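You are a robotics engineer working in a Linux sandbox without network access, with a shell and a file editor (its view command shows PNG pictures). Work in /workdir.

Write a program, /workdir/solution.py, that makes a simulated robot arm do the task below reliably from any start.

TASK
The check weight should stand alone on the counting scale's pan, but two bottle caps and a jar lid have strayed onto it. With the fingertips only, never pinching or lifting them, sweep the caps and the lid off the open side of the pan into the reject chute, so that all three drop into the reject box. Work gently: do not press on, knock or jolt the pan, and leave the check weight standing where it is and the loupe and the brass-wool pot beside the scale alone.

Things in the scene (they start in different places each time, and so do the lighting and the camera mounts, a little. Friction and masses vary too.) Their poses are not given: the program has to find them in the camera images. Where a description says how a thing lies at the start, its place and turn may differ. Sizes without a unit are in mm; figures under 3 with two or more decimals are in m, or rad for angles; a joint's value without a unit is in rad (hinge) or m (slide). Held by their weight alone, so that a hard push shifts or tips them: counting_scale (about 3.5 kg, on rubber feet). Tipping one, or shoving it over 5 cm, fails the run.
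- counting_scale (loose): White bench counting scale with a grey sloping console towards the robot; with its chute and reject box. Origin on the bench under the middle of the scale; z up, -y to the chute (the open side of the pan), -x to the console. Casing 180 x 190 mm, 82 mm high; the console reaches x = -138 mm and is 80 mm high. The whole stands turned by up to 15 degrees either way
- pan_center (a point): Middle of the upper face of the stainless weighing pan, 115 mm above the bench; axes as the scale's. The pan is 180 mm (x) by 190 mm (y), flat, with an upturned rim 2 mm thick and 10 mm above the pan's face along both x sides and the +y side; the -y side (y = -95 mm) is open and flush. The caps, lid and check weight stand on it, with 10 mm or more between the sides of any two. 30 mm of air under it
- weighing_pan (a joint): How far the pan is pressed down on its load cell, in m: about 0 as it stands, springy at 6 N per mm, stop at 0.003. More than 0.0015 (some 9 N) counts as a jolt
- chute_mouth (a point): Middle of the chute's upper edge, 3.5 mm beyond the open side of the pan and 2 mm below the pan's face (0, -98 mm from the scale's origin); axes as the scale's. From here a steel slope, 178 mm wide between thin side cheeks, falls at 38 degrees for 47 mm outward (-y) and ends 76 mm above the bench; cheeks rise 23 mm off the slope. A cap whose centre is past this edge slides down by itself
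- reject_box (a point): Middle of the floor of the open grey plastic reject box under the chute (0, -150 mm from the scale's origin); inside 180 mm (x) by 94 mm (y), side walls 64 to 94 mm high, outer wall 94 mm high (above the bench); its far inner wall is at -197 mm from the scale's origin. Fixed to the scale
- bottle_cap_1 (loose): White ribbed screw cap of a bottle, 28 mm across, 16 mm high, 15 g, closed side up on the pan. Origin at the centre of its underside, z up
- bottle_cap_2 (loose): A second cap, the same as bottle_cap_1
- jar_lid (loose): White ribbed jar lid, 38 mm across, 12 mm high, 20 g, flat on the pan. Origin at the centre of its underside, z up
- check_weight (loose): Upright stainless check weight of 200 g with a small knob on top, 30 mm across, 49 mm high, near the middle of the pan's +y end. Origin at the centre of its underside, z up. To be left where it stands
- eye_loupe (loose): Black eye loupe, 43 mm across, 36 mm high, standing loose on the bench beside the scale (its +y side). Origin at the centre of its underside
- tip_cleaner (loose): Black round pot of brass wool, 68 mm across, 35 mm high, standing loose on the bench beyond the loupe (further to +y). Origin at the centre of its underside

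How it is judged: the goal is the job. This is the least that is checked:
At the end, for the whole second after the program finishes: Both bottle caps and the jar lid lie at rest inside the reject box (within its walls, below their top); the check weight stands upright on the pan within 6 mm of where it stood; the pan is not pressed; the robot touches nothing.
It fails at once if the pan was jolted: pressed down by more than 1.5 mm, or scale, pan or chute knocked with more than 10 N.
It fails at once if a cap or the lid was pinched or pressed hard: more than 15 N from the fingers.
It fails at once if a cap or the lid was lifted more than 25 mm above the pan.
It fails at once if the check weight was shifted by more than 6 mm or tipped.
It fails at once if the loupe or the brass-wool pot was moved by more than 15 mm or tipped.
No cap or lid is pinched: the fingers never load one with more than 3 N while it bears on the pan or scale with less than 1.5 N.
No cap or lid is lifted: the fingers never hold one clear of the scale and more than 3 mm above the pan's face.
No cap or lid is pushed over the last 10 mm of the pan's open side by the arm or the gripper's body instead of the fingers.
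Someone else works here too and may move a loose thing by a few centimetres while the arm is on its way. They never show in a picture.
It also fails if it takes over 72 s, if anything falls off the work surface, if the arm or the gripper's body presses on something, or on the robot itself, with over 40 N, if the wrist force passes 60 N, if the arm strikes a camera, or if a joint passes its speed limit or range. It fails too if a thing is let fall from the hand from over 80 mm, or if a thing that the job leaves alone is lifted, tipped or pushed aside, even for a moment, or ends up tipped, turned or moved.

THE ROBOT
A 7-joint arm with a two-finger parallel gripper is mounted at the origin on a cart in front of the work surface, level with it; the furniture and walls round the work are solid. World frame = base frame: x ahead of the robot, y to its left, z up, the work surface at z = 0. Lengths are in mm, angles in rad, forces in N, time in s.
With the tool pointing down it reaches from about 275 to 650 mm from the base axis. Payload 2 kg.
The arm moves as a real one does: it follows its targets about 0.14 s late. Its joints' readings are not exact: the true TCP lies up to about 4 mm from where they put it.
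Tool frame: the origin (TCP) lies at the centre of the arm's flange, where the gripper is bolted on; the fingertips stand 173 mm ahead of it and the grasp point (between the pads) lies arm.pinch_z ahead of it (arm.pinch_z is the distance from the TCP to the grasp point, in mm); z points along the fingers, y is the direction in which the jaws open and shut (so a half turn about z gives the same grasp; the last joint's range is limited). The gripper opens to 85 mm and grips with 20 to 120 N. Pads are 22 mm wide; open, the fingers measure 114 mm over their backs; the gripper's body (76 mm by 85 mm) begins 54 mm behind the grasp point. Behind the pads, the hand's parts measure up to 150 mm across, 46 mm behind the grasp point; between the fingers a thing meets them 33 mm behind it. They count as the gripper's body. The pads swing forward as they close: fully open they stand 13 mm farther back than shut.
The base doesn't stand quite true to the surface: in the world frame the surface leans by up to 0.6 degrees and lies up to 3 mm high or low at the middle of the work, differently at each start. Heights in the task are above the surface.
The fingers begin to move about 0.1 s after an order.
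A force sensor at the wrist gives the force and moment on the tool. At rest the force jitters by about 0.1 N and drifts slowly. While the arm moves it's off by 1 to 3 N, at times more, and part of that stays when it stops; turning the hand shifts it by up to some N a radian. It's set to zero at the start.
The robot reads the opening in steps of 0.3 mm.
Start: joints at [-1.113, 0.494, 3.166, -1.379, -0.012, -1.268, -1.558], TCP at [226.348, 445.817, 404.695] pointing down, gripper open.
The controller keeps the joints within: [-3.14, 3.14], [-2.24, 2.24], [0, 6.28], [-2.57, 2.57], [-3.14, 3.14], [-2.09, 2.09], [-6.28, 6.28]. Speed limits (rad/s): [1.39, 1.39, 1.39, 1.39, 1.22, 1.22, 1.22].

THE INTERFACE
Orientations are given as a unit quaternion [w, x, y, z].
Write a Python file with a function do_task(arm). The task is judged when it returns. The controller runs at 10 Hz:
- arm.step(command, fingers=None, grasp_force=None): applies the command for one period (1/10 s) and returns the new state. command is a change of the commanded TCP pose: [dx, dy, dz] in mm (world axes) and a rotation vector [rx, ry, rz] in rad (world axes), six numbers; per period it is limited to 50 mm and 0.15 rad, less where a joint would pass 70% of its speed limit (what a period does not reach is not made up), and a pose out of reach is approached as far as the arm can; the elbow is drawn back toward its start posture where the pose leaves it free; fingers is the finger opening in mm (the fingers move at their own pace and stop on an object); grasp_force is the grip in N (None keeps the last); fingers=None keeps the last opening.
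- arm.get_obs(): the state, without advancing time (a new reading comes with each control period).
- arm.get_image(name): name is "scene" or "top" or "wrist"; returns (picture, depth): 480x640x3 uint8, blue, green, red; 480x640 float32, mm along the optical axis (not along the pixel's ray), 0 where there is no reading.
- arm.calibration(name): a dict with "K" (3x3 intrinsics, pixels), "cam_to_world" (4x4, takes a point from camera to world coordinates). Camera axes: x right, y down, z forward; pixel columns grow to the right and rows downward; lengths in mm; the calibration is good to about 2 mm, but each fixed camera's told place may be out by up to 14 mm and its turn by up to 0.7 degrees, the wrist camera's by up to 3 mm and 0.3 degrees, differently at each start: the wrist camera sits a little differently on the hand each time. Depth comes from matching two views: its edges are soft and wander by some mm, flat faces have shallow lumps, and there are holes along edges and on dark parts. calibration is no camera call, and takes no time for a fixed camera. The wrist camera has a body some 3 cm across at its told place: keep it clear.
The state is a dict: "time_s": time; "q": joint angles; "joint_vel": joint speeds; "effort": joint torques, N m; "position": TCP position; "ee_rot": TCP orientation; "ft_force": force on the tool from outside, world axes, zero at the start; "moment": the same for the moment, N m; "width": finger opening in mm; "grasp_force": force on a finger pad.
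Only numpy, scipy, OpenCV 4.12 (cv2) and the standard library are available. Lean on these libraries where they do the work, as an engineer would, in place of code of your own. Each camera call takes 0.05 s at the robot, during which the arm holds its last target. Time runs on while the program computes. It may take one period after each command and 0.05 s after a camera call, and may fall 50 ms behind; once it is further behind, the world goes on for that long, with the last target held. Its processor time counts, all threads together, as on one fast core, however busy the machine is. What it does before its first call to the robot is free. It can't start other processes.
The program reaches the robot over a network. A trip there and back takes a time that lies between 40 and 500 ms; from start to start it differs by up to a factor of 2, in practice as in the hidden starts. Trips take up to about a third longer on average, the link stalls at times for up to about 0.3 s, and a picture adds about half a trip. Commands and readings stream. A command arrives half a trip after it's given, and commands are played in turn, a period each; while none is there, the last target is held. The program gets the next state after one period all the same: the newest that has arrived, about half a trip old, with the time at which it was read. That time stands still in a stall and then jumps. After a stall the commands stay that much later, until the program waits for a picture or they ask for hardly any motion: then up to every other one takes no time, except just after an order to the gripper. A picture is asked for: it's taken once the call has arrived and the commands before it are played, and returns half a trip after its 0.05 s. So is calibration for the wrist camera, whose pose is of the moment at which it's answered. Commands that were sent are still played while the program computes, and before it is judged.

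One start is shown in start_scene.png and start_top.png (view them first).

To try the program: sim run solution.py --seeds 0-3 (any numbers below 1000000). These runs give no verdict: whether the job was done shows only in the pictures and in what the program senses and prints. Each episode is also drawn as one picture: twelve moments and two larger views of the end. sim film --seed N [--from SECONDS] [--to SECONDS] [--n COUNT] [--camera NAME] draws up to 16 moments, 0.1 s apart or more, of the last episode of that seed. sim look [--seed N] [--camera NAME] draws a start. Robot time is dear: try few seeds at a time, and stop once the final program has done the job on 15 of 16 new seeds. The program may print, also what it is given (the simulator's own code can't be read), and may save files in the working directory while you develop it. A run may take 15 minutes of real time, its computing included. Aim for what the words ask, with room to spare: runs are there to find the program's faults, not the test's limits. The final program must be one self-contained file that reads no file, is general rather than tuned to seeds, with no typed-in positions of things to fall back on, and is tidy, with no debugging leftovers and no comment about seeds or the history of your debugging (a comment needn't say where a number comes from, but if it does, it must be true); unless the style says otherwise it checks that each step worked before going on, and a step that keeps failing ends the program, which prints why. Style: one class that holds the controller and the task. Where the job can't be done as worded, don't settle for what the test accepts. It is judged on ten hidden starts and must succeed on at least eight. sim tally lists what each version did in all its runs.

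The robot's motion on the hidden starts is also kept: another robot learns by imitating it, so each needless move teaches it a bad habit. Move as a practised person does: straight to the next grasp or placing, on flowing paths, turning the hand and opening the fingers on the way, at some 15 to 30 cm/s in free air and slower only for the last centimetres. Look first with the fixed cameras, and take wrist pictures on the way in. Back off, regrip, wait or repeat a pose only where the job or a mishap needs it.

View /workdir/start_scene.png

View /workdir/start_top.png

```bash
cd /workdir; ls -la; sim --help; sim run --help; sim look --help; sim film --help; nproc; python3 -V
```

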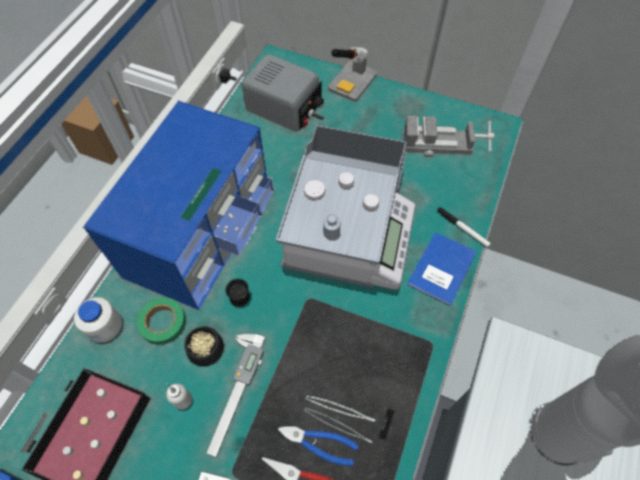

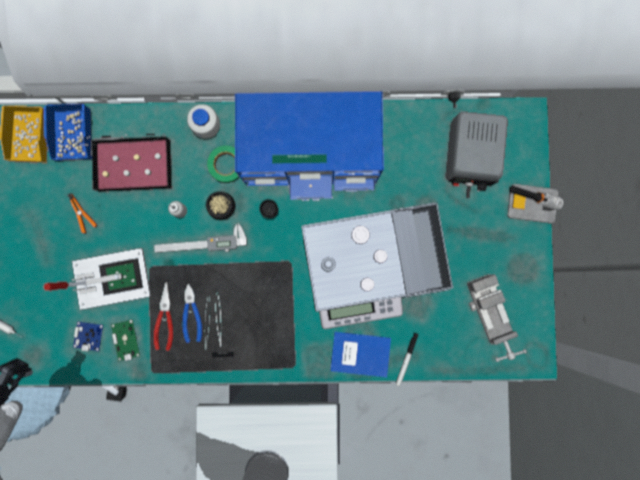

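```text
total 904
drwxr-xr-x  3 agent agent   4096 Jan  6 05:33 .
drwxr-xr-x 23 root  root    4096 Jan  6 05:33 ..
drwxr-xr-x  2 agent agent   4096 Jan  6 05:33 pics
-rw-r--r--  1 agent agent 477192 Jan  1  1970 start_scene.png
-rw-r--r--  1 agent agent 433592 Jan  1  1970 start_top.png
usage: sim [-h] {run,look,film,tally} ...

positional arguments:
  {run,look,film,tally}

options:
  -h, --help            show this help message and exit
usage: sim run [-h] [--seeds SEEDS] [--film] program

positional arguments:
  program

options:
  -h, --help     show this help message and exit
  --seeds SEEDS
  --film
usage: sim look [-h] [--seed SEED] [--camera CAMERA]

options:
  -h, --help       show this help message and exit
  --seed SEED
  --camera CAMERA
usage: sim film [-h] [--seed SEED] [--from START] [--to STOP] [--n N]
                [--camera CAMERA]

options:
  -h, --help       show this help message and exit
  --seed SEED
  --from START
  --to STOP
  --n N
  --camera CAMERA
4
Python 3.13.15
```

```bash
cd /workdir; mkdir -p data; cat > grab.py <<'E'
import numpy as np, pickle, time, os
def do_task(arm):
    d={}
    o=arm.get_obs(); print(o, arm.pinch_z, [a for a in dir(arm) if a[0]!='_'])
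    for n in ['top','scene','wrist']:
        d[n]=(arm.get_image(n),arm.calibration(n)); print(n,arm.get_obs()['time_s'],d[n][1])
    d['obs']=arm.get_obs()
    i=0
    while os.path.exists(f'/workdir/data/g{i}.pkl'): i+=1
    pickle.dump(d,open(f'/workdir/data/g{i}.pkl','wb'))
E
sim run grab.py --seeds 0-2; ls data pics; for s in 3 4 5 6; do sim look --seed $s --camera top; done
```

```text
seed 0: ran (2.13 s)
  peaks (forces smoothed over 0.04 s; joint_speed as a share of its limit): {'wrist_N': 0.02, 'joint_speed': 0.0}
  printed:
    {'time_s': 0.0, 'q': array([-1.11330125,  0.49450152,  3.16590219, -1.37899806, -0.01210143,
           -1.26830151, -1.55809788]), 'joint_vel': array([-5.22994641e-05, -9.27213858e-04, -7.62299100e-04, -1.06370645e-03,
            7.92194520e-04,  1.20514030e-03,  4.64624837e-04]), 'effort': array([ 4.82317599e-02, -1.82063478e+01, -8.33598247e-02,  8.55990475e+00,
           -1.50933421e-03,  5.81906142e-02,  4.04529946e-03]), 'position': array([226.34787294, 445.81707013, 404.69518376]), 'ee_rot': array([ 9.80777099e-06,  8.52264272e-01,  5.23111469e-01, -3.15417222e-05]), 'ft_force': array([0., 0., 0.]), 'moment': array([-0.00279954, -0.00181085, -0.00421096]), 'grasp_force': 0.0, 'width': 85.25} 154.70000000000002 ['MotionError', 'calibration', 'get_image', 'get_obs', 'pinch_z', 'step']
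    top 0.1667 {'K': array([[622.03052518,   0.        , 320.49281465],
           [  0.        , 622.03052518, 238.95043229],
           [  0.        ,   0.        ,   1.        ]]), 'cam_to_world': array([[-3.00205825e-03, -9.98222645e-01,  5.95192282e-02,
             4.37337521e+02],
           [-9.99984599e-01,  3.27453009e-03,  4.48087256e-03,
            -1.31048611e+02],
           [-4.66780596e-03, -5.95048597e-02, -9.98217102e-01,
             1.41236645e+03],
           [ 0.00000000e+00,  0.00000000e+00,  0.00000000e+00,
             1.00000000e+00]])}
    scene 0.4083 {'K': array([[526.31650074,   0.        , 316.68568686],
           [  0.        , 526.31650074, 239.43482365],
           [  0.        ,   0.        ,   1.        ]]), 'cam_to_world': array([[-9.44687602e-01, -2.79772961e-01,  1.71150299e-01,
             3.18378654e+02],
           [-3.27770751e-01,  8.23621055e-01, -4.62833332e-01,
             2.67468529e+02],
           [-1.14747379e-02, -4.93330973e-01, -8.69765992e-01,
             8.94070993e+02],
           [ 0.00000000e+00,  0.00000000e+00,  0.00000000e+00,
             1.00000000e+00]])}
    wrist 0.775 {'K': array([[495.36161475,   0.        , 317.46451003],
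           [  0.        , 495.36161475, 245.35050101],
           [  0.        ,   0.        ,   1.        ]]), 'cam_to_world': array([[-8.91346173e-01,  4.42111469e-01,  1.00197053e-01,
             2.10552345e+02],
           [ 4.53322745e-01,  8.69640857e-01,  1.95507720e-01,
             3.89728325e+02],
           [-6.99245767e-04,  2.19686661e-01, -9.75570234e-01,
             3.85532191e+02],
           [ 0.00000000e+00,  0.00000000e+00,  0.00000000e+00,
             1.00000000e+00]])}
seed 1: ran (2.24 s)
  peaks (forces smoothed over 0.04 s; joint_speed as a share of its limit): {'wrist_N': 0.01, 'joint_speed': 0.0}
  printed:
    {'time_s': 0.0, 'q': array([-1.11329977,  0.4945027 ,  3.16590035, -1.37899944, -0.01210101,
           -1.26829801, -1.55810051]), 'joint_vel': array([-5.71490149e-04, -1.06019608e-05,  8.87335830e-04,  4.95545808e-04,
            3.34949937e-04,  4.91991232e-04,  2.33969987e-04]), 'effort': array([ 1.27991081e-01, -1.80903135e+01, -3.30306203e-02,  8.61444737e+00,
            1.40214251e-02,  8.57611095e-02,  3.72218504e-03]), 'position': array([226.34811012, 445.8173128 , 404.69418493]), 'ee_rot': array([ 9.38472170e-06,  8.52264893e-01,  5.23110457e-01, -3.12629593e-05]), 'ft_force': array([0., 0., 0.]), 'moment': array([ 0.00415542, -0.0095074 ,  0.00281286]), 'grasp_force': 0.0, 'width': 85.25} 154.70000000000002 ['MotionError', 'calibration', 'get_image', 'get_obs', 'pinch_z', 'step']
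    top 0.1833 {'K': array([[622.03052518,   0.        , 320.49281465],
           [  0.        , 622.03052518, 238.95043229],
           [  0.        ,   0.        ,   1.        ]]), 'cam_to_world': array([[-1.90110905e-02, -9.99439316e-01,  2.75614279e-02,
             4.38557426e+02],
           [-9.99818415e-01,  1.89677289e-02, -1.83387924e-03,
            -1.30092370e+02],
           [ 1.31007332e-03, -2.75912871e-02, -9.99618429e-01,
             1.39920496e+03],
           [ 0.00000000e+00,  0.00000000e+00,  0.00000000e+00,
             1.00000000e+00]])}
    scene 0.45 {'K': array([[526.31650074,   0.        , 316.68568686],
           [  0.        , 526.31650074, 239.43482365],
           [  0.        ,   0.        ,   1.        ]]), 'cam_to_world': array([[-9.13495399e-01, -3.54472423e-01,  1.99688400e-01,
             3.45179233e+02],
           [-4.06843395e-01,  7.93293870e-01, -4.52949542e-01,
             2.93644336e+02],
           [ 2.14653781e-03, -4.95009229e-01, -8.68885065e-01,
             8.85038401e+02],
           [ 0.00000000e+00,  0.00000000e+00,  0.00000000e+00,
             1.00000000e+00]])}
    wrist 0.8833 {'K': array([[495.36161475,   0.        , 317.46451003],
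           [  0.        , 495.36161475, 245.35050101],
           [  0.        ,   0.        ,   1.        ]]), 'cam_to_world': array([[-8.91346168e-01,  4.42111465e-01,  1.00197112e-01,
             2.10553294e+02],
           [ 4.53322755e-01,  8.69640878e-01,  1.95507602e-01,
             3.89727787e+02],
           [-6.99352196e-04,  2.19686583e-01, -9.75570252e-01,
             3.85532455e+02],
           [ 0.00000000e+00,  0.00000000e+00,  0.00000000e+00,
             1.00000000e+00]])}
seed 2: ran (2.42 s)
  peaks (forces smoothed over 0.04 s; joint_speed as a share of its limit): {'wrist_N': 0.02, 'joint_speed': 0.0}
  printed:
    {'time_s': 0.0, 'q': array([-1.11329795,  0.49450263,  3.16590118, -1.37899809, -0.01210251,
           -1.26829713, -1.55809976]), 'joint_vel': array([ 2.97440379e-04,  9.63095278e-04,  5.12691065e-04, -3.80152162e-04,
            3.32478638e-04,  1.00020652e-03, -3.11925774e-05]), 'effort': array([ 2.84916274e-02, -1.82313332e+01, -9.98620123e-02,  8.54815395e+00,
           -3.14574522e-03,  5.25144657e-02, -7.67334133e-04]), 'position': array([226.34921857, 445.81728701, 404.69462448]), 'ee_rot': array([ 8.34158076e-06,  8.52265477e-01,  5.23109507e-01, -3.05367961e-05]), 'ft_force': array([0., 0., 0.]), 'moment': array([ 0.00104653,  0.0054598 , -0.00297361]), 'grasp_force': 0.0, 'width': 85.25} 154.70000000000002 ['MotionError', 'calibration', 'get_image', 'get_obs', 'pinch_z', 'step']
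    top 0.2583 {'K': array([[622.03052518,   0.        , 320.49281465],
           [  0.        , 622.03052518, 238.95043229],
           [  0.        ,   0.        ,   1.        ]]), 'cam_to_world': array([[-3.06558282e-02, -9.97541364e-01,  6.30194229e-02,
             4.17733501e+02],
           [-9.99435451e-01,  3.14591291e-02,  1.17941577e-02,
            -1.52173347e+02],
           [-1.37476963e-02, -6.26222857e-02, -9.97942609e-01,
             1.43579106e+03],
           [ 0.00000000e+00,  0.00000000e+00,  0.00000000e+00,
             1.00000000e+00]])}
    scene 0.55 {'K': array([[526.31650074,   0.        , 316.68568686],
           [  0.        , 526.31650074, 239.43482365],
           [  0.        ,   0.        ,   1.        ]]), 'cam_to_world': array([[-9.22547526e-01, -3.33488425e-01,  1.94143073e-01,
             3.09425239e+02],
           [-3.85834866e-01,  8.05170113e-01, -4.50369343e-01,
             2.72404613e+02],
           [-6.12523763e-03, -4.90394289e-01, -8.71479158e-01,
             8.91693053e+02],
           [ 0.00000000e+00,  0.00000000e+00,  0.00000000e+00,
             1.00000000e+00]])}
    wrist 1.0333 {'K': array([[495.36161475,   0.        , 317.46451003],
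           [  0.        , 495.36161475, 245.35050101],
           [  0.        ,   0.        ,   1.        ]]), 'cam_to_world': array([[-8.91346134e-01,  4.42111496e-01,  1.00197276e-01,
             2.10553744e+02],
           [ 4.53322821e-01,  8.69640804e-01,  1.95507782e-01,
             3.89728875e+02],
           [-6.99402039e-04,  2.19686817e-01, -9.75570199e-01,
             3.85533533e+02],
           [ 0.00000000e+00,  0.00000000e+00,  0.00000000e+00,
             1.00000000e+00]])}
3 run
data:
g0.pkl
g1.pkl
g2.pkl

pics:
picture: /workdir/pics/look_1.png
picture: /workdir/pics/look_2.png
picture: /workdir/pics/look_3.png
picture: /workdir/pics/look_4.png
```

```bash
cd /workdir; cat > v.py <<'E'
import pickle,numpy as np,cv2
ims=[cv2.imread(f'pics/look_{i}.png') for i in range(1,5)]
cv2.imwrite('a.png',np.vstack([np.hstack(ims[:2]),np.hstack(ims[2:])]))
rows=[]
for i in range(2):
  d=pickle.load(open(f'data/g{i}.pkl','rb'))
  for n in ['top','scene','wrist']:
    (im,dep),c=d[n]
    v,u=np.mgrid[:480,:640];K=c['K'];T=c['cam_to_world']
    P=np.stack([(u-K[0,2])/K[0,0]*dep,(v-K[1,2])/K[1,1]*dep,dep],-1)@T[:3,:3].T+T[:3,3]
    z=cv2.applyColorMap(np.clip((P[...,2]+20)*1.2,0,255).astype('u1'),cv2.COLORMAP_TURBO);z[dep==0]=0
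    rows.append(np.hstack([im,z]))
cv2.imwrite('b.png',np.vstack(rows[:3]))
E
python3 v.py
```

View /workdir/a.png

View /workdir/b.png

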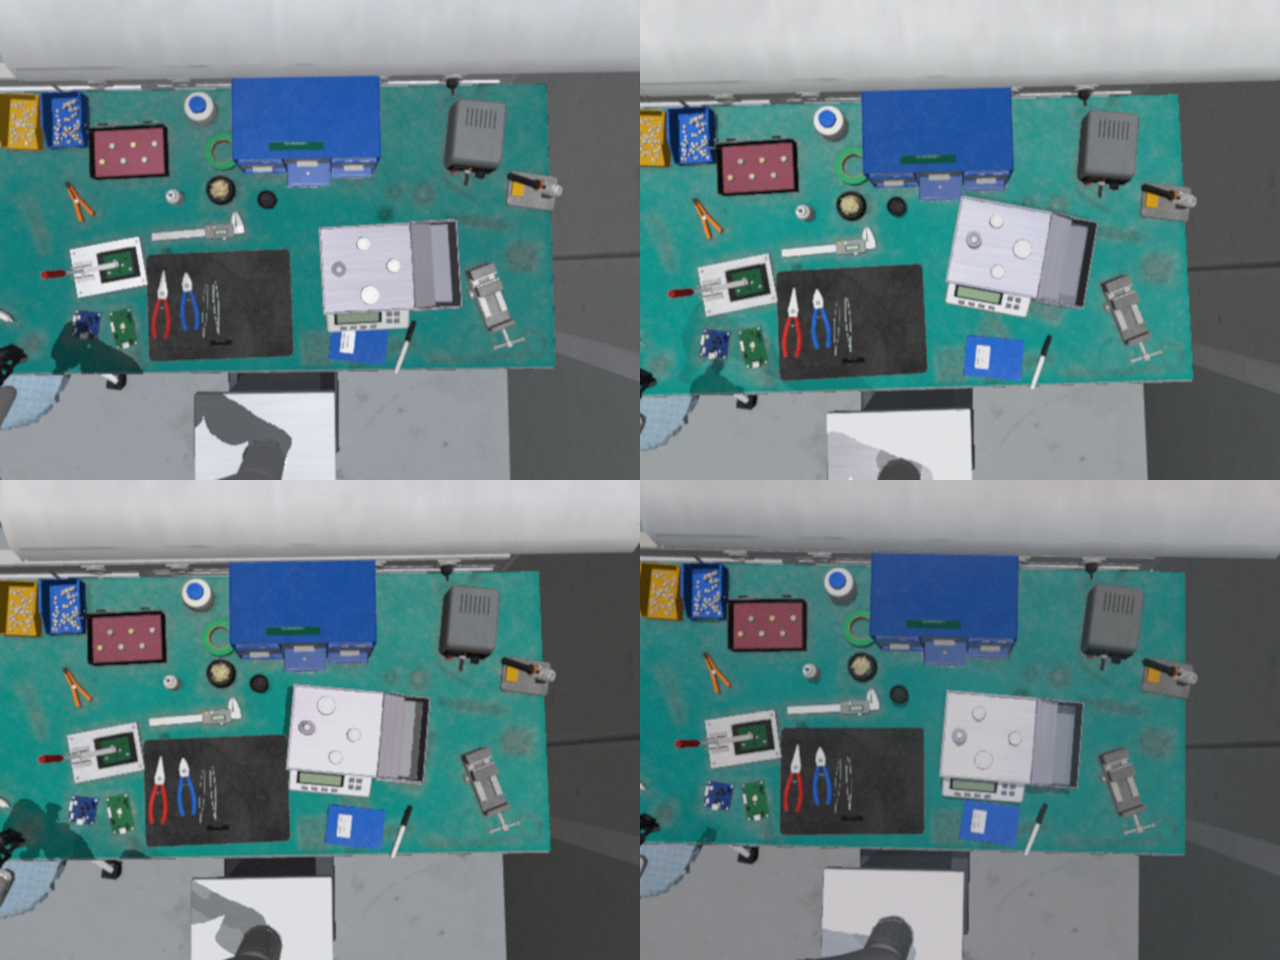

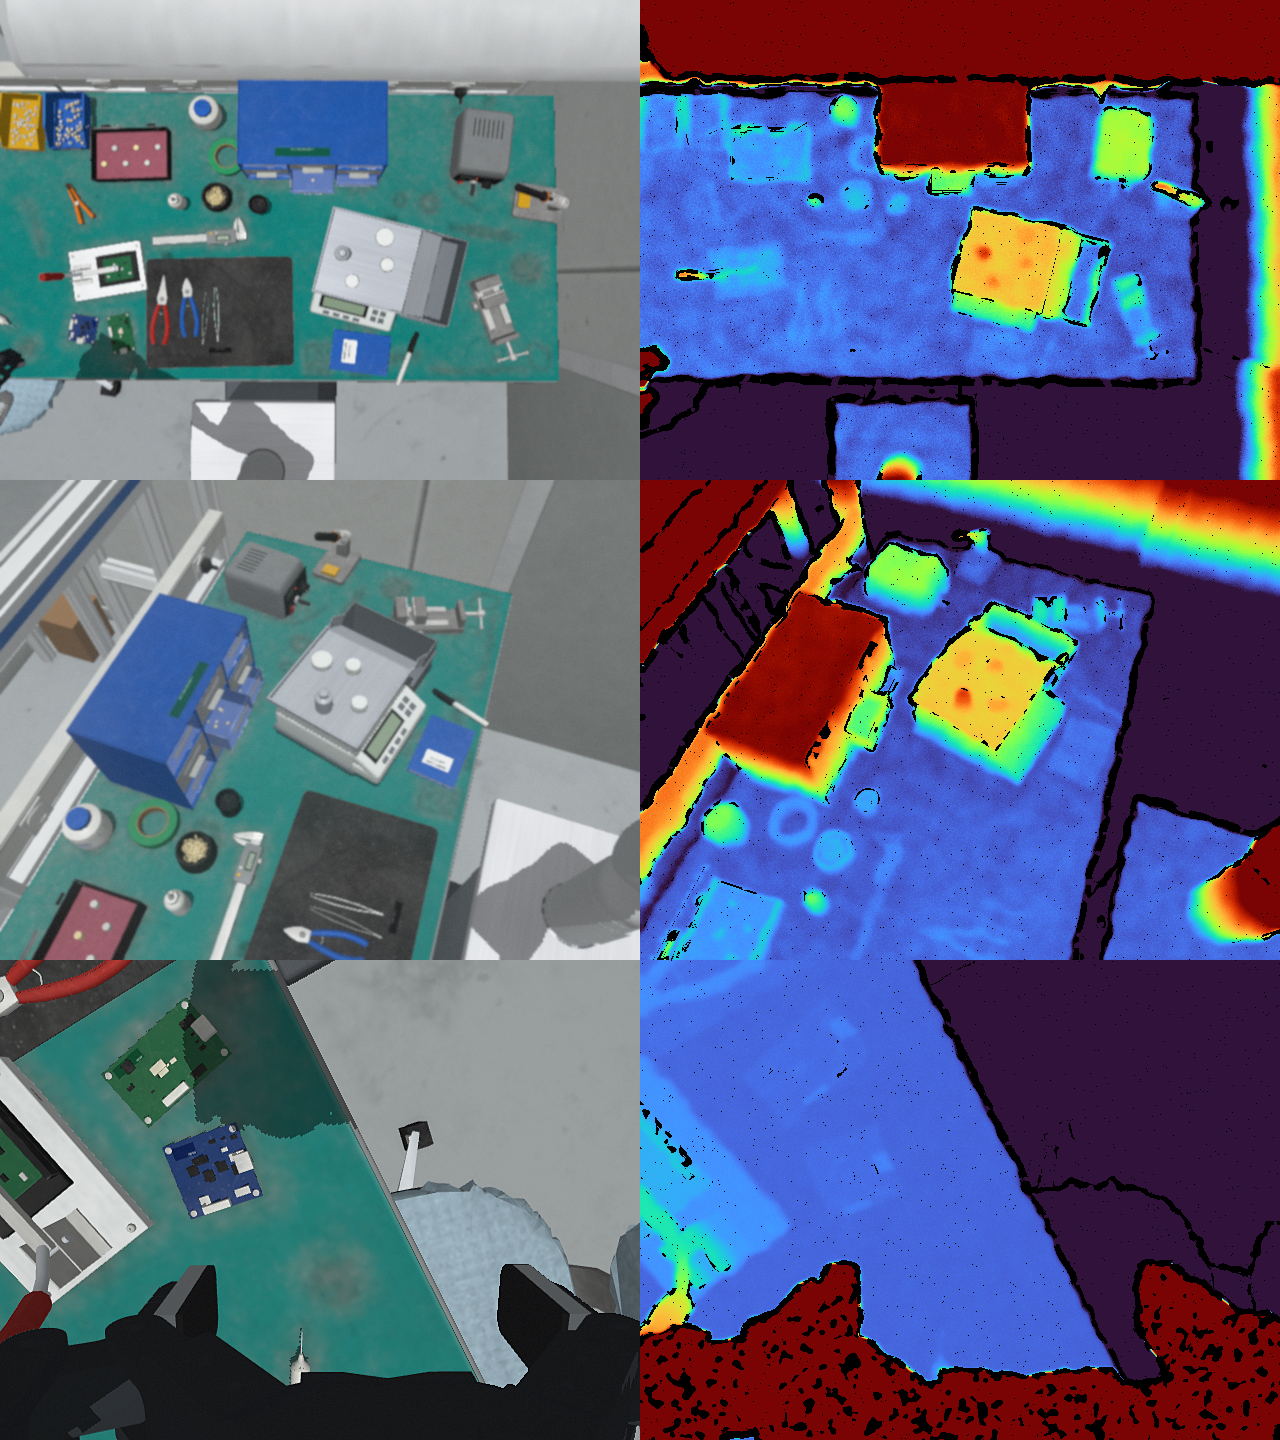

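```bash
cd /workdir; cat > grab2.py <<'E'
import numpy as np, pickle, time, os, cv2
from scipy.spatial.transform import Rotation as Rot
def cloud(dep,K,T):
    v,u=np.mgrid[:480,:640]
    return np.stack([(u-K[0,2])/K[0,0]*dep,(v-K[1,2])/K[1,1]*dep,dep],-1)@T[:3,:3].T+T[:3,3]
def coarse(dep,c):
    P=cloud(dep,c['K'],c['cam_to_world'])
    ok=(dep>0)&(P[...,0]>250)&(P[...,0]<700)&(abs(P[...,1])<500)
    z0=np.median(P[...,2][ok&(abs(P[...,2])<30)])
    m=(ok&(abs(P[...,2]-z0-122)<20)).astype('u1')
    m=cv2.morphologyEx(cv2.morphologyEx(m,cv2.MORPH_CLOSE,np.ones((3,3))),cv2.MORPH_OPEN,np.ones((9,9)))
    n,l,st,_=cv2.connectedComponentsWithStats(m);k=1+st[1:,4].argmax()
    (x,y),wh,a=cv2.minAreaRect(P[(l==k)&ok&(abs(P[...,2]-z0-122)<20)][:,:2].astype('f4'))
    print(z0,x,y,wh,a)
    return np.array([x,y]),np.radians((a+45)%90-45)
def do_task(arm):
    d={}
    o=arm.get_obs()
    d['top']=(arm.get_image('top'),arm.calibration('top'))
    c,a=coarse(d['top'][0][1],d['top'][1])
    p=o['position'].copy();yaw=[2*np.arctan2(o['ee_rot'][2],o['ee_rot'][1])]
    def go(q,y,n,f=None):
        p0=p.copy();y0=yaw[0]
        for i in range(1,n+1):
            s=.5-.5*np.cos(np.pi*i/n);t=p0+(q-p0)*s;yy=y0+(y-y0)*s
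            o=arm.step([*(t-p),0,0,yy-yaw[0]],fingers=f);p[:]=t;yaw[0]=yy
        print('cmd',p,yaw)
    def pic(n):
        o0=arm.get_obs();im=arm.get_image('wrist');o=arm.get_obs();c=arm.calibration('wrist');o2=arm.get_obs()
        d[n]=(im,c,o,o2)
        for k in (o0,o,o2):print(n,k['time_s'],k['position'].round(2),k['ee_rot'].round(4),k['width'],k['ft_force'].round(1))
    ey=np.array([-np.sin(a),np.cos(a)])
    go(np.r_[c+ey*25,440],np.pi/2+a,38,14);pic('w0')
    go(np.r_[c+ey*20,115+173+75],np.pi/2+a,10);pic('w1')
    go(np.r_[c-ey*100,115+173+30+20],np.pi/2+a,12);pic('w2')
    d['top2']=(arm.get_image('top'),arm.calibration('top'))
    d['scene2']=(arm.get_image('scene'),arm.calibration('scene'))
    print(arm.get_obs()['q'])
    i=0
    while os.path.exists(f'/workdir/data/h{i}.pkl'): i+=1
    pickle.dump(d,open(f'/workdir/data/h{i}.pkl','wb'))
E
sim run grab2.py --seeds 3-6
cat > v.py <<'E'
import pickle,numpy as np,cv2,sys
from grab2 import cloud
for i in range(4):
  d=pickle.load(open(f'data/h{i}.pkl','rb'));rows=[]
  for n in ['w0','w1','w2']:
    (im,dep),c=d[n][:2]
    P=cloud(dep,c['K'],c['cam_to_world'])
    z=cv2.applyColorMap(np.clip((P[...,2]-100)*5,0,255).astype('u1'),cv2.COLORMAP_TURBO);z[dep==0]=0
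    rows.append(np.hstack([im,z]))
  rows.append(np.hstack([d['top2'][0][0],d['scene2'][0][0]]))
  cv2.imwrite(f'b{i}.png',np.vstack(rows))
E
python3 v.py
```

View /workdir/b1.png

```text
seed 3: ran (9.53 s)
  peaks (forces smoothed over 0.04 s; joint_speed as a share of its limit): {'wrist_N': 0.57, 'joint_speed': 0.7}
  printed:
    1.6550964134075912 429.7253723144531 -254.68252563476562 (183.96588134765625, 215.0265350341797) 3.838024139404297
    cmd [ 428.05197049 -229.73859398  440.        ] [np.float64(1.6377824847985234)]
    w0 3.9917 [ 409.92 -162.43  436.49] [ 2.000e-04  7.025e-01  7.117e-01 -2.000e-04] 13.950000000000001 [ 0.2 -0.5  0. ]
    w0 4.2667 [ 413.1  -173.29  437.05] [ 1.000e-04  6.994e-01  7.147e-01 -1.000e-04] 13.950000000000001 [ 0.3 -0.1 -0.3]
    w0 4.4333 [ 413.31 -173.86  437.08] [ 1.000e-04  6.991e-01  7.150e-01 -1.000e-04] 13.950000000000001 [-0.3 -0.1 -0.1]
    cmd [ 428.38665085 -234.72738031  363.        ] [np.float64(1.6377824847985234)]
    w1 5.4417 [ 413.64 -177.7   376.43] [-1.000e-04  6.990e-01  7.151e-01 -1.000e-04] 13.950000000000001 [ 0.  -0.2  0.1]
    w1 5.7583 [ 413.62 -178.69  360.49] [-3.000e-04  6.990e-01  7.151e-01 -2.000e-04] 13.950000000000001 [ 0.1 -0.  -0.2]
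    w1 5.9 [ 413.65 -178.76  360.02] [-1.000e-04  6.990e-01  7.151e-01 -1.000e-04] 13.950000000000001 [-0.1 -0.  -0.1]
    cmd [ 436.41897963 -354.45825225  338.        ] [np.float64(1.6377824847985234)]
    w2 7.1 [ 420.39 -278.63  339.27] [ 1.000e-04  6.991e-01  7.150e-01 -2.000e-04] 13.950000000000001 [ 0.5 -0.  -0.5]
    w2 7.475 [ 421.52 -298.56  335.03] [ 0.000e+00  6.992e-01  7.149e-01 -2.000e-04] 13.950000000000001 [-0.1 -0.1 -0.4]
    w2 7.6167 [ 421.63 -298.6   335.04] [-0.000e+00  6.991e-01  7.150e-01 -1.000e-04] 13.950000000000001 [-0.2 -0.1 -0.3]
    [ 0.53168426  0.59442354  3.28529918 -1.44649104 -0.08970583 -1.10697264
      0.71406714]
seed 4: ran (10.05 s)
  peaks (forces smoothed over 0.04 s; joint_speed as a share of its limit): {'wrist_N': 0.56, 'joint_speed': 0.7}
  printed:
    -3.82497452874577 490.7567138671875 -228.52532958984375 (203.18992614746094, 182.0342559814453) 78.502685546875
    cmd [ 495.73976396 -204.02697838  440.        ] [np.float64(1.370130334450734)]
    w0 3.9667 [ 482.05 -169.97  438.11] [ 1.00e-04  7.79e-01  6.27e-01 -2.00e-04] 13.950000000000001 [ 0.1 -0.9 -0.5]
    w0 4.525 [ 491.66 -193.32  439.34] [-0.000e+00  7.759e-01  6.309e-01 -1.000e-04] 13.950000000000001 [ 0.3  0.1 -0. ]
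    w0 4.7083 [ 491.74 -193.4   439.39] [-0.      0.7758  0.631  -0.    ] 13.950000000000001 [0.3 0.1 0. ]
    cmd [ 494.74315394 -208.92664862  363.        ] [np.float64(1.370130334450734)]
    w1 5.7 [ 491.09 -196.91  383.76] [-0.000e+00  7.758e-01  6.310e-01 -1.000e-04] 13.950000000000001 [ 0.7 -0.4  0.6]
    w1 6.05 [ 490.7  -198.2   362.68] [-4.000e-04  7.758e-01  6.310e-01 -3.000e-04] 13.950000000000001 [ 0.4  0.2 -0.5]
    w1 6.2417 [ 490.74 -198.26  362.31] [-1.000e-04  7.758e-01  6.310e-01 -1.000e-04] 13.950000000000001 [ 0.3  0.  -0.1]
    cmd [ 470.82451351 -326.51873441  338.        ] [np.float64(1.370130334450734)]
    w2 7.4167 [ 471.63 -292.43  342.42] [ 0.000e+00  7.759e-01  6.309e-01 -2.000e-04] 13.950000000000001 [ 0.2  0.1 -0.3]
    w2 7.7667 [ 466.67 -315.65  337.42] [-0.000e+00  7.761e-01  6.306e-01 -3.000e-04] 13.950000000000001 [ 0.3 -0.3  0. ]
    w2 7.95 [ 466.73 -316.    337.35] [-0.000e+00  7.759e-01  6.309e-01 -1.000e-04] 13.950000000000001 [ 0.4  0.4 -0.2]
    [ 0.54313534  0.69653316  3.2438238  -1.2441554  -0.07011912 -1.20431131
      0.44178368]
seed 5: ran (9.83 s)
  peaks (forces smoothed over 0.04 s; joint_speed as a share of its limit): {'wrist_N': 1.44, 'joint_speed': 0.7}
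  printed:
    -1.976006863513021 471.5716857910156 -178.7200164794922 (203.23272705078125, 179.23556518554688) 85.71817016601562
    cmd [ 473.43824795 -153.78979495  440.        ] [np.float64(1.496064298181747)]
    w0 4.225 [ 464.56 -131.66  438.65] [ 1.000e-04  7.382e-01  6.746e-01 -2.000e-04] 13.950000000000001 [ 0.5 -0.4  0.1]
    w0 4.5917 [ 470.44 -146.09  439.48] [ 1.000e-04  7.350e-01  6.781e-01 -1.000e-04] 13.950000000000001 [ 0.3 -0.4  0.1]
    w0 4.7583 [ 470.61 -146.36  439.51] [ 0.000e+00  7.348e-01  6.783e-01 -1.000e-04] 13.950000000000001 [ 0.2 -0.1  0.1]
    cmd [ 473.06493552 -158.77583925  363.        ] [np.float64(1.496064298181747)]
    w1 5.7667 [ 470.37 -150.21  378.86] [-1.000e-04  7.347e-01  6.784e-01 -1.000e-04] 13.950000000000001 [-0.   0.   0.2]
    w1 6.0667 [ 470.19 -151.2   362.92] [-4.000e-04  7.347e-01  6.784e-01 -3.000e-04] 13.950000000000001 [ 0.3 -0.3 -0.2]
    w1 6.2167 [ 470.24 -151.26  362.44] [-2.000e-04  7.347e-01  6.784e-01 -1.000e-04] 13.950000000000001 [ 0.1 -0.2  0. ]
    cmd [ 464.10543714 -278.44090261  338.        ] [np.float64(1.496064298181747)]
    w2 7.4167 [ 462.63 -252.49  341.42] [ 1.000e-04  7.349e-01  6.782e-01 -3.000e-04] 13.950000000000001 [-0.4 -0.7  0.3]
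    w2 7.6833 [ 461.17 -270.01  337.74] [ 0.000e+00  7.351e-01  6.780e-01 -2.000e-04] 13.950000000000001 [-0.4 -0.5 -0.3]
    w2 7.8833 [ 461.19 -271.08  337.48] [-0.000e+00  7.349e-01  6.782e-01 -1.000e-04] 13.950000000000001 [ 0.1 -0.1 -0. ]
    [ 0.474135    0.63123302  3.24468592 -1.36752868 -0.06662444 -1.14618417
      0.50530986]
seed 6: ran (9.86 s)
  peaks (forces smoothed over 0.04 s; joint_speed as a share of its limit): {'wrist_N': 1.37, 'joint_speed': 0.7}
  printed:
    -0.11702717709715671 450.4453125 -222.81884765625 (207.25804138183594, 179.9935302734375) 83.76790618896484
    cmd [ 453.15921763 -197.96658983  440.        ] [np.float64(1.4620257704991717)]
    w0 4.0083 [ 437.48 -151.09  437.42] [ 1.000e-04  7.534e-01  6.575e-01 -2.000e-04] 13.950000000000001 [-0.2 -0.  -0.2]
    w0 4.5 [ 446.38 -176.71  438.78] [ 1.000e-04  7.487e-01  6.630e-01 -1.000e-04] 13.950000000000001 [-0.2 -0.3 -0.1]
    w0 4.6833 [ 446.5  -176.9   438.81] [-0.000e+00  7.485e-01  6.632e-01 -1.000e-04] 13.950000000000001 [-0.4 -0.2 -0. ]
    cmd [ 452.6164366 -202.9370414  363.       ] [np.float64(1.4620257704991717)]
    w1 5.7 [ 446.14 -180.71  378.83] [-1.000e-04  7.484e-01  6.632e-01 -1.000e-04] 13.950000000000001 [-0.6  0.5  0.3]
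    w1 5.9917 [ 445.91 -181.71  362.38] [-4.000e-04  7.484e-01  6.632e-01 -3.000e-04] 13.950000000000001 [-0.3  0.5 -0.3]
    w1 6.1583 [ 445.96 -181.8   361.73] [-2.000e-04  7.484e-01  6.632e-01 -1.000e-04] 13.950000000000001 [-0.3  0.2  0.1]
    cmd [ 439.58969199 -322.22787895  338.        ] [np.float64(1.4620257704991717)]
    w2 7.375 [ 435.35 -279.31  341.44] [ 1.000e-04  7.485e-01  6.631e-01 -2.000e-04] 13.950000000000001 [-0.1 -0.1  0.2]
    w2 7.7167 [ 432.77 -300.9   336.84] [-0.000e+00  7.487e-01  6.629e-01 -2.000e-04] 13.950000000000001 [-0.2 -0.   0.3]
    w2 7.8667 [ 432.84 -301.24  336.76] [-0.000e+00  7.486e-01  6.631e-01 -1.000e-04] 13.950000000000001 [-0.2  0.3  0.3]
    [ 0.53661194  0.61543269  3.26668655 -1.40045286 -0.07961861 -1.13060684
      0.55239787]
seed 3 drawn, picture: /workdir/pics/film_7_3.png
seed 4 drawn, picture: /workdir/pics/film_7_4.png
seed 5 drawn, picture: /workdir/pics/film_7_5.png
seed 6 drawn, picture: /workdir/pics/film_7_6.png
4 run
```

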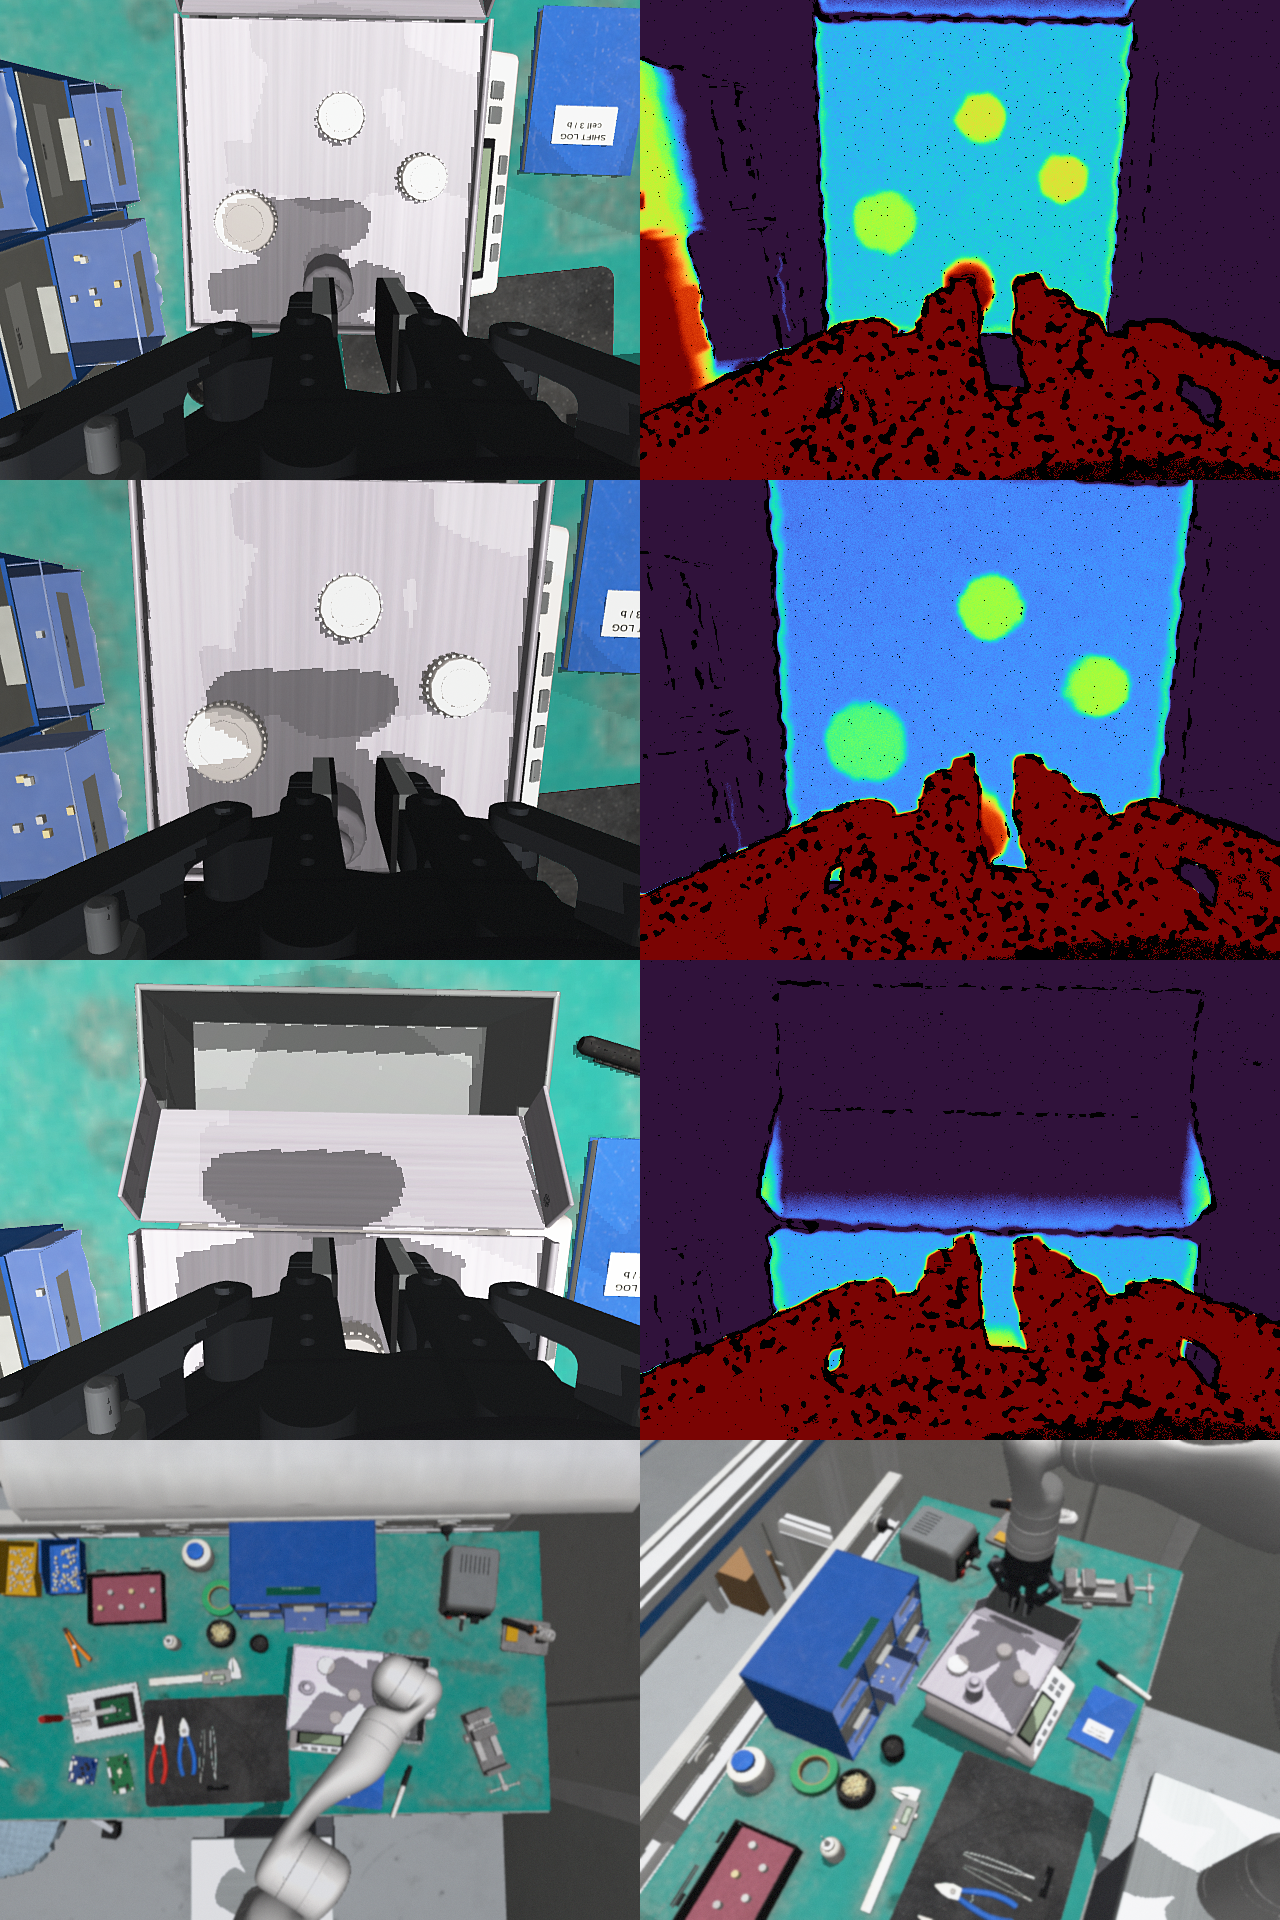

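```bash
cd /workdir; cat > an.py <<'E'
import pickle,numpy as np,cv2,sys
from grab2 import cloud
from scipy.spatial.transform import Rotation as Rot
np.set_printoptions(precision=3,suppress=True)
def TT(o):
    T=np.eye(4);T[:3,:3]=Rot.from_quat(np.roll(o['ee_rot'],-1)).as_matrix();T[:3,3]=o['position'];return T
def plane(Q,z0):
    w=abs(Q[:,2]-z0)<5
    c=Q[w].mean(0)
    A=np.c_[Q[:,:2]-c[:2],np.ones(len(Q))]
    for t in (3,2,1.5,1.5):
        s=np.linalg.lstsq(A[w],Q[w,2],rcond=None)[0];r=Q[:,2]-A@s;w=abs(r)<t
    return c[:2],np.degrees(s[:2]),s[2],r[w].std()
for i in range(4):
  d=pickle.load(open(f'data/h{i}.pkl','rb'))
  for n in ['w0','w1','w2']:
    (im,dep),c,o,o2=d[n]
    M=np.linalg.inv(TT(o2))@c['cam_to_world']
    P=cloud(dep,c['K'],c['cam_to_world'])
    Q=P[dep>0]
    z=Q[:,2];h,e=np.histogram(z,np.arange(100,130));z0=e[h.argmax()]
    print(i,n,plane(Q,z0),'bench',plane(Q,0)[1:3])
    F=cloud(dep,c['K'],M);m=(dep>0)&(F[...,2]<185)&(F[...,2]>140)
    f=F[m]; L=f[f[:,1]>0];R=f[f[:,1]<0]
    if n=='w0':print('   ',[ (np.percentile(k[:,2],[99,99.9]),np.median(k[k[:,2]>160,:2],0)) for k in (L,R)])
  P=cloud(d['top'][0][1],d['top'][1]['K'],d['top'][1]['cam_to_world'])
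  m=(abs(P[...,1]+150)<100)&(P[...,0]<750)&(P[...,0]>400)&(P[...,2]>180)&(d['top'][0][1]>0)
  print('cab',np.percentile(P[m][:,0],1),np.median(P[m][:,2]))
print(M)
ims=[cv2.resize(pickle.load(open(f'data/h{i}.pkl','rb'))['w0'][0][0][260:400,280:440],None,fx=4,fy=4,interpolation=0) for i in range(4)]
cv2.imwrite('a.png',np.vstack([np.hstack(ims[:2]),np.hstack(ims[2:])]))
ims=[pickle.load(open(f'data/h{i}.pkl','rb'))['w0'][0][0] for i in range(4)]
cv2.imwrite('b.png',np.vstack([np.hstack(ims[:2]),np.hstack(ims[2:])]))
E
python3 an.py
```

View /workdir/a.png

View /workdir/b.png

```text
0 w0 (array([ 427.485, -225.259]), array([0.376, 0.426]), np.float64(112.72344612339029), np.float64(0.6729878541727331)) bench (array([0.354, 0.423]), np.float64(-1.3472335474447472))
    [(array([180.852, 184.051]), array([-6.063, 14.369])), (array([181.856, 184.696]), array([-4.512, -9.564]))]
0 w1 (array([ 428.015, -222.658]), array([0.402, 0.386]), np.float64(108.50332605323348), np.float64(0.6386694620206598)) bench (array([-1.185,  0.365]), np.float64(-1.6768692186581748))
0 w2 (array([ 430.554, -301.853]), array([0.437, 0.721]), np.float64(111.48627157319491), np.float64(0.6271472156504097)) bench (array([-0.646,  0.35 ]), np.float64(-0.8829697916162104))
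cab 656.5143707699549 690.8020161161221
1 w0 (array([ 476.738, -190.156]), array([-0.355,  0.609]), np.float64(113.42578582449835), np.float64(0.6736341049185486)) bench (array([-0.273,  0.976]), np.float64(-0.22831925177506576))
    [(array([177.522, 183.569]), array([-9.164, 14.871])), (array([181.999, 184.083]), array([ -6.988, -10.398]))]
1 w1 (array([ 469.768, -200.851]), array([-0.293,  0.609]), np.float64(109.05337558507462), np.float64(0.6413100722969416)) bench (array([0.517, 0.032]), np.float64(-2.128829414539812))
1 w2 (array([ 466.908, -262.435]), array([0.132, 4.734]), np.float64(110.85440075041288), np.float64(0.7551049904182179)) bench (array([-0.396,  0.933]), np.float64(-3.485387694689321))
cab 661.7176938331215 681.85785394358
2 w0 (array([ 456.033, -217.602]), array([-0.616,  0.316]), np.float64(117.32211599862825), np.float64(0.6697531114558295)) bench (array([-0.625,  0.445]), np.float64(1.075384178716565))
    [(array([182.391, 183.993]), array([-5.422, 12.794])), (array([182.855, 184.52 ]), array([ -4.028, -11.577]))]
2 w1 (array([ 451.462, -228.951]), array([-0.573,  0.304]), np.float64(113.7811471962684), np.float64(0.6377598625791634)) bench (array([-0.591,  0.351]), np.float64(-2.348589425047159))
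2 w2 (array([ 444.962, -290.407]), array([-0.386,  2.778]), np.float64(116.55031064003914), np.float64(0.7078174122810911)) bench (array([-0.571,  0.427]), np.float64(0.4416528610042825))
cab 660.4655083521234 687.8045800522109
3 w0 (array([ 503.403, -238.771]), array([-0.559,  0.118]), np.float64(115.50721124222252), np.float64(0.6719014188927985)) bench (array([-0.562,  0.198]), np.float64(0.9128635050555356))
    [(array([181.728, 183.982]), array([-6.838, 14.886])), (array([182.319, 184.586]), array([-4.412, -8.758]))]
3 w1 (array([ 502.203, -244.464]), array([-0.497,  0.074]), np.float64(111.16823770898944), np.float64(0.6407764894847983)) bench (array([-0.506,  0.145]), np.float64(-2.6977438650095555))
3 w2 (array([ 488.3  , -311.748]), array([-0.13 ,  2.177]), np.float64(114.3381487466738), np.float64(0.6933743881648846)) bench (array([-0.513,  0.175]), np.float64(-0.31037572019631415))
cab 656.8286939947114 687.8859293633317
[[  0.001   0.976   0.22  -57.162]
 [ -1.      0.001   0.001  11.309]
 [  0.001  -0.22    0.976  19.167]
 [  0.      0.      0.      1.   ]]
```

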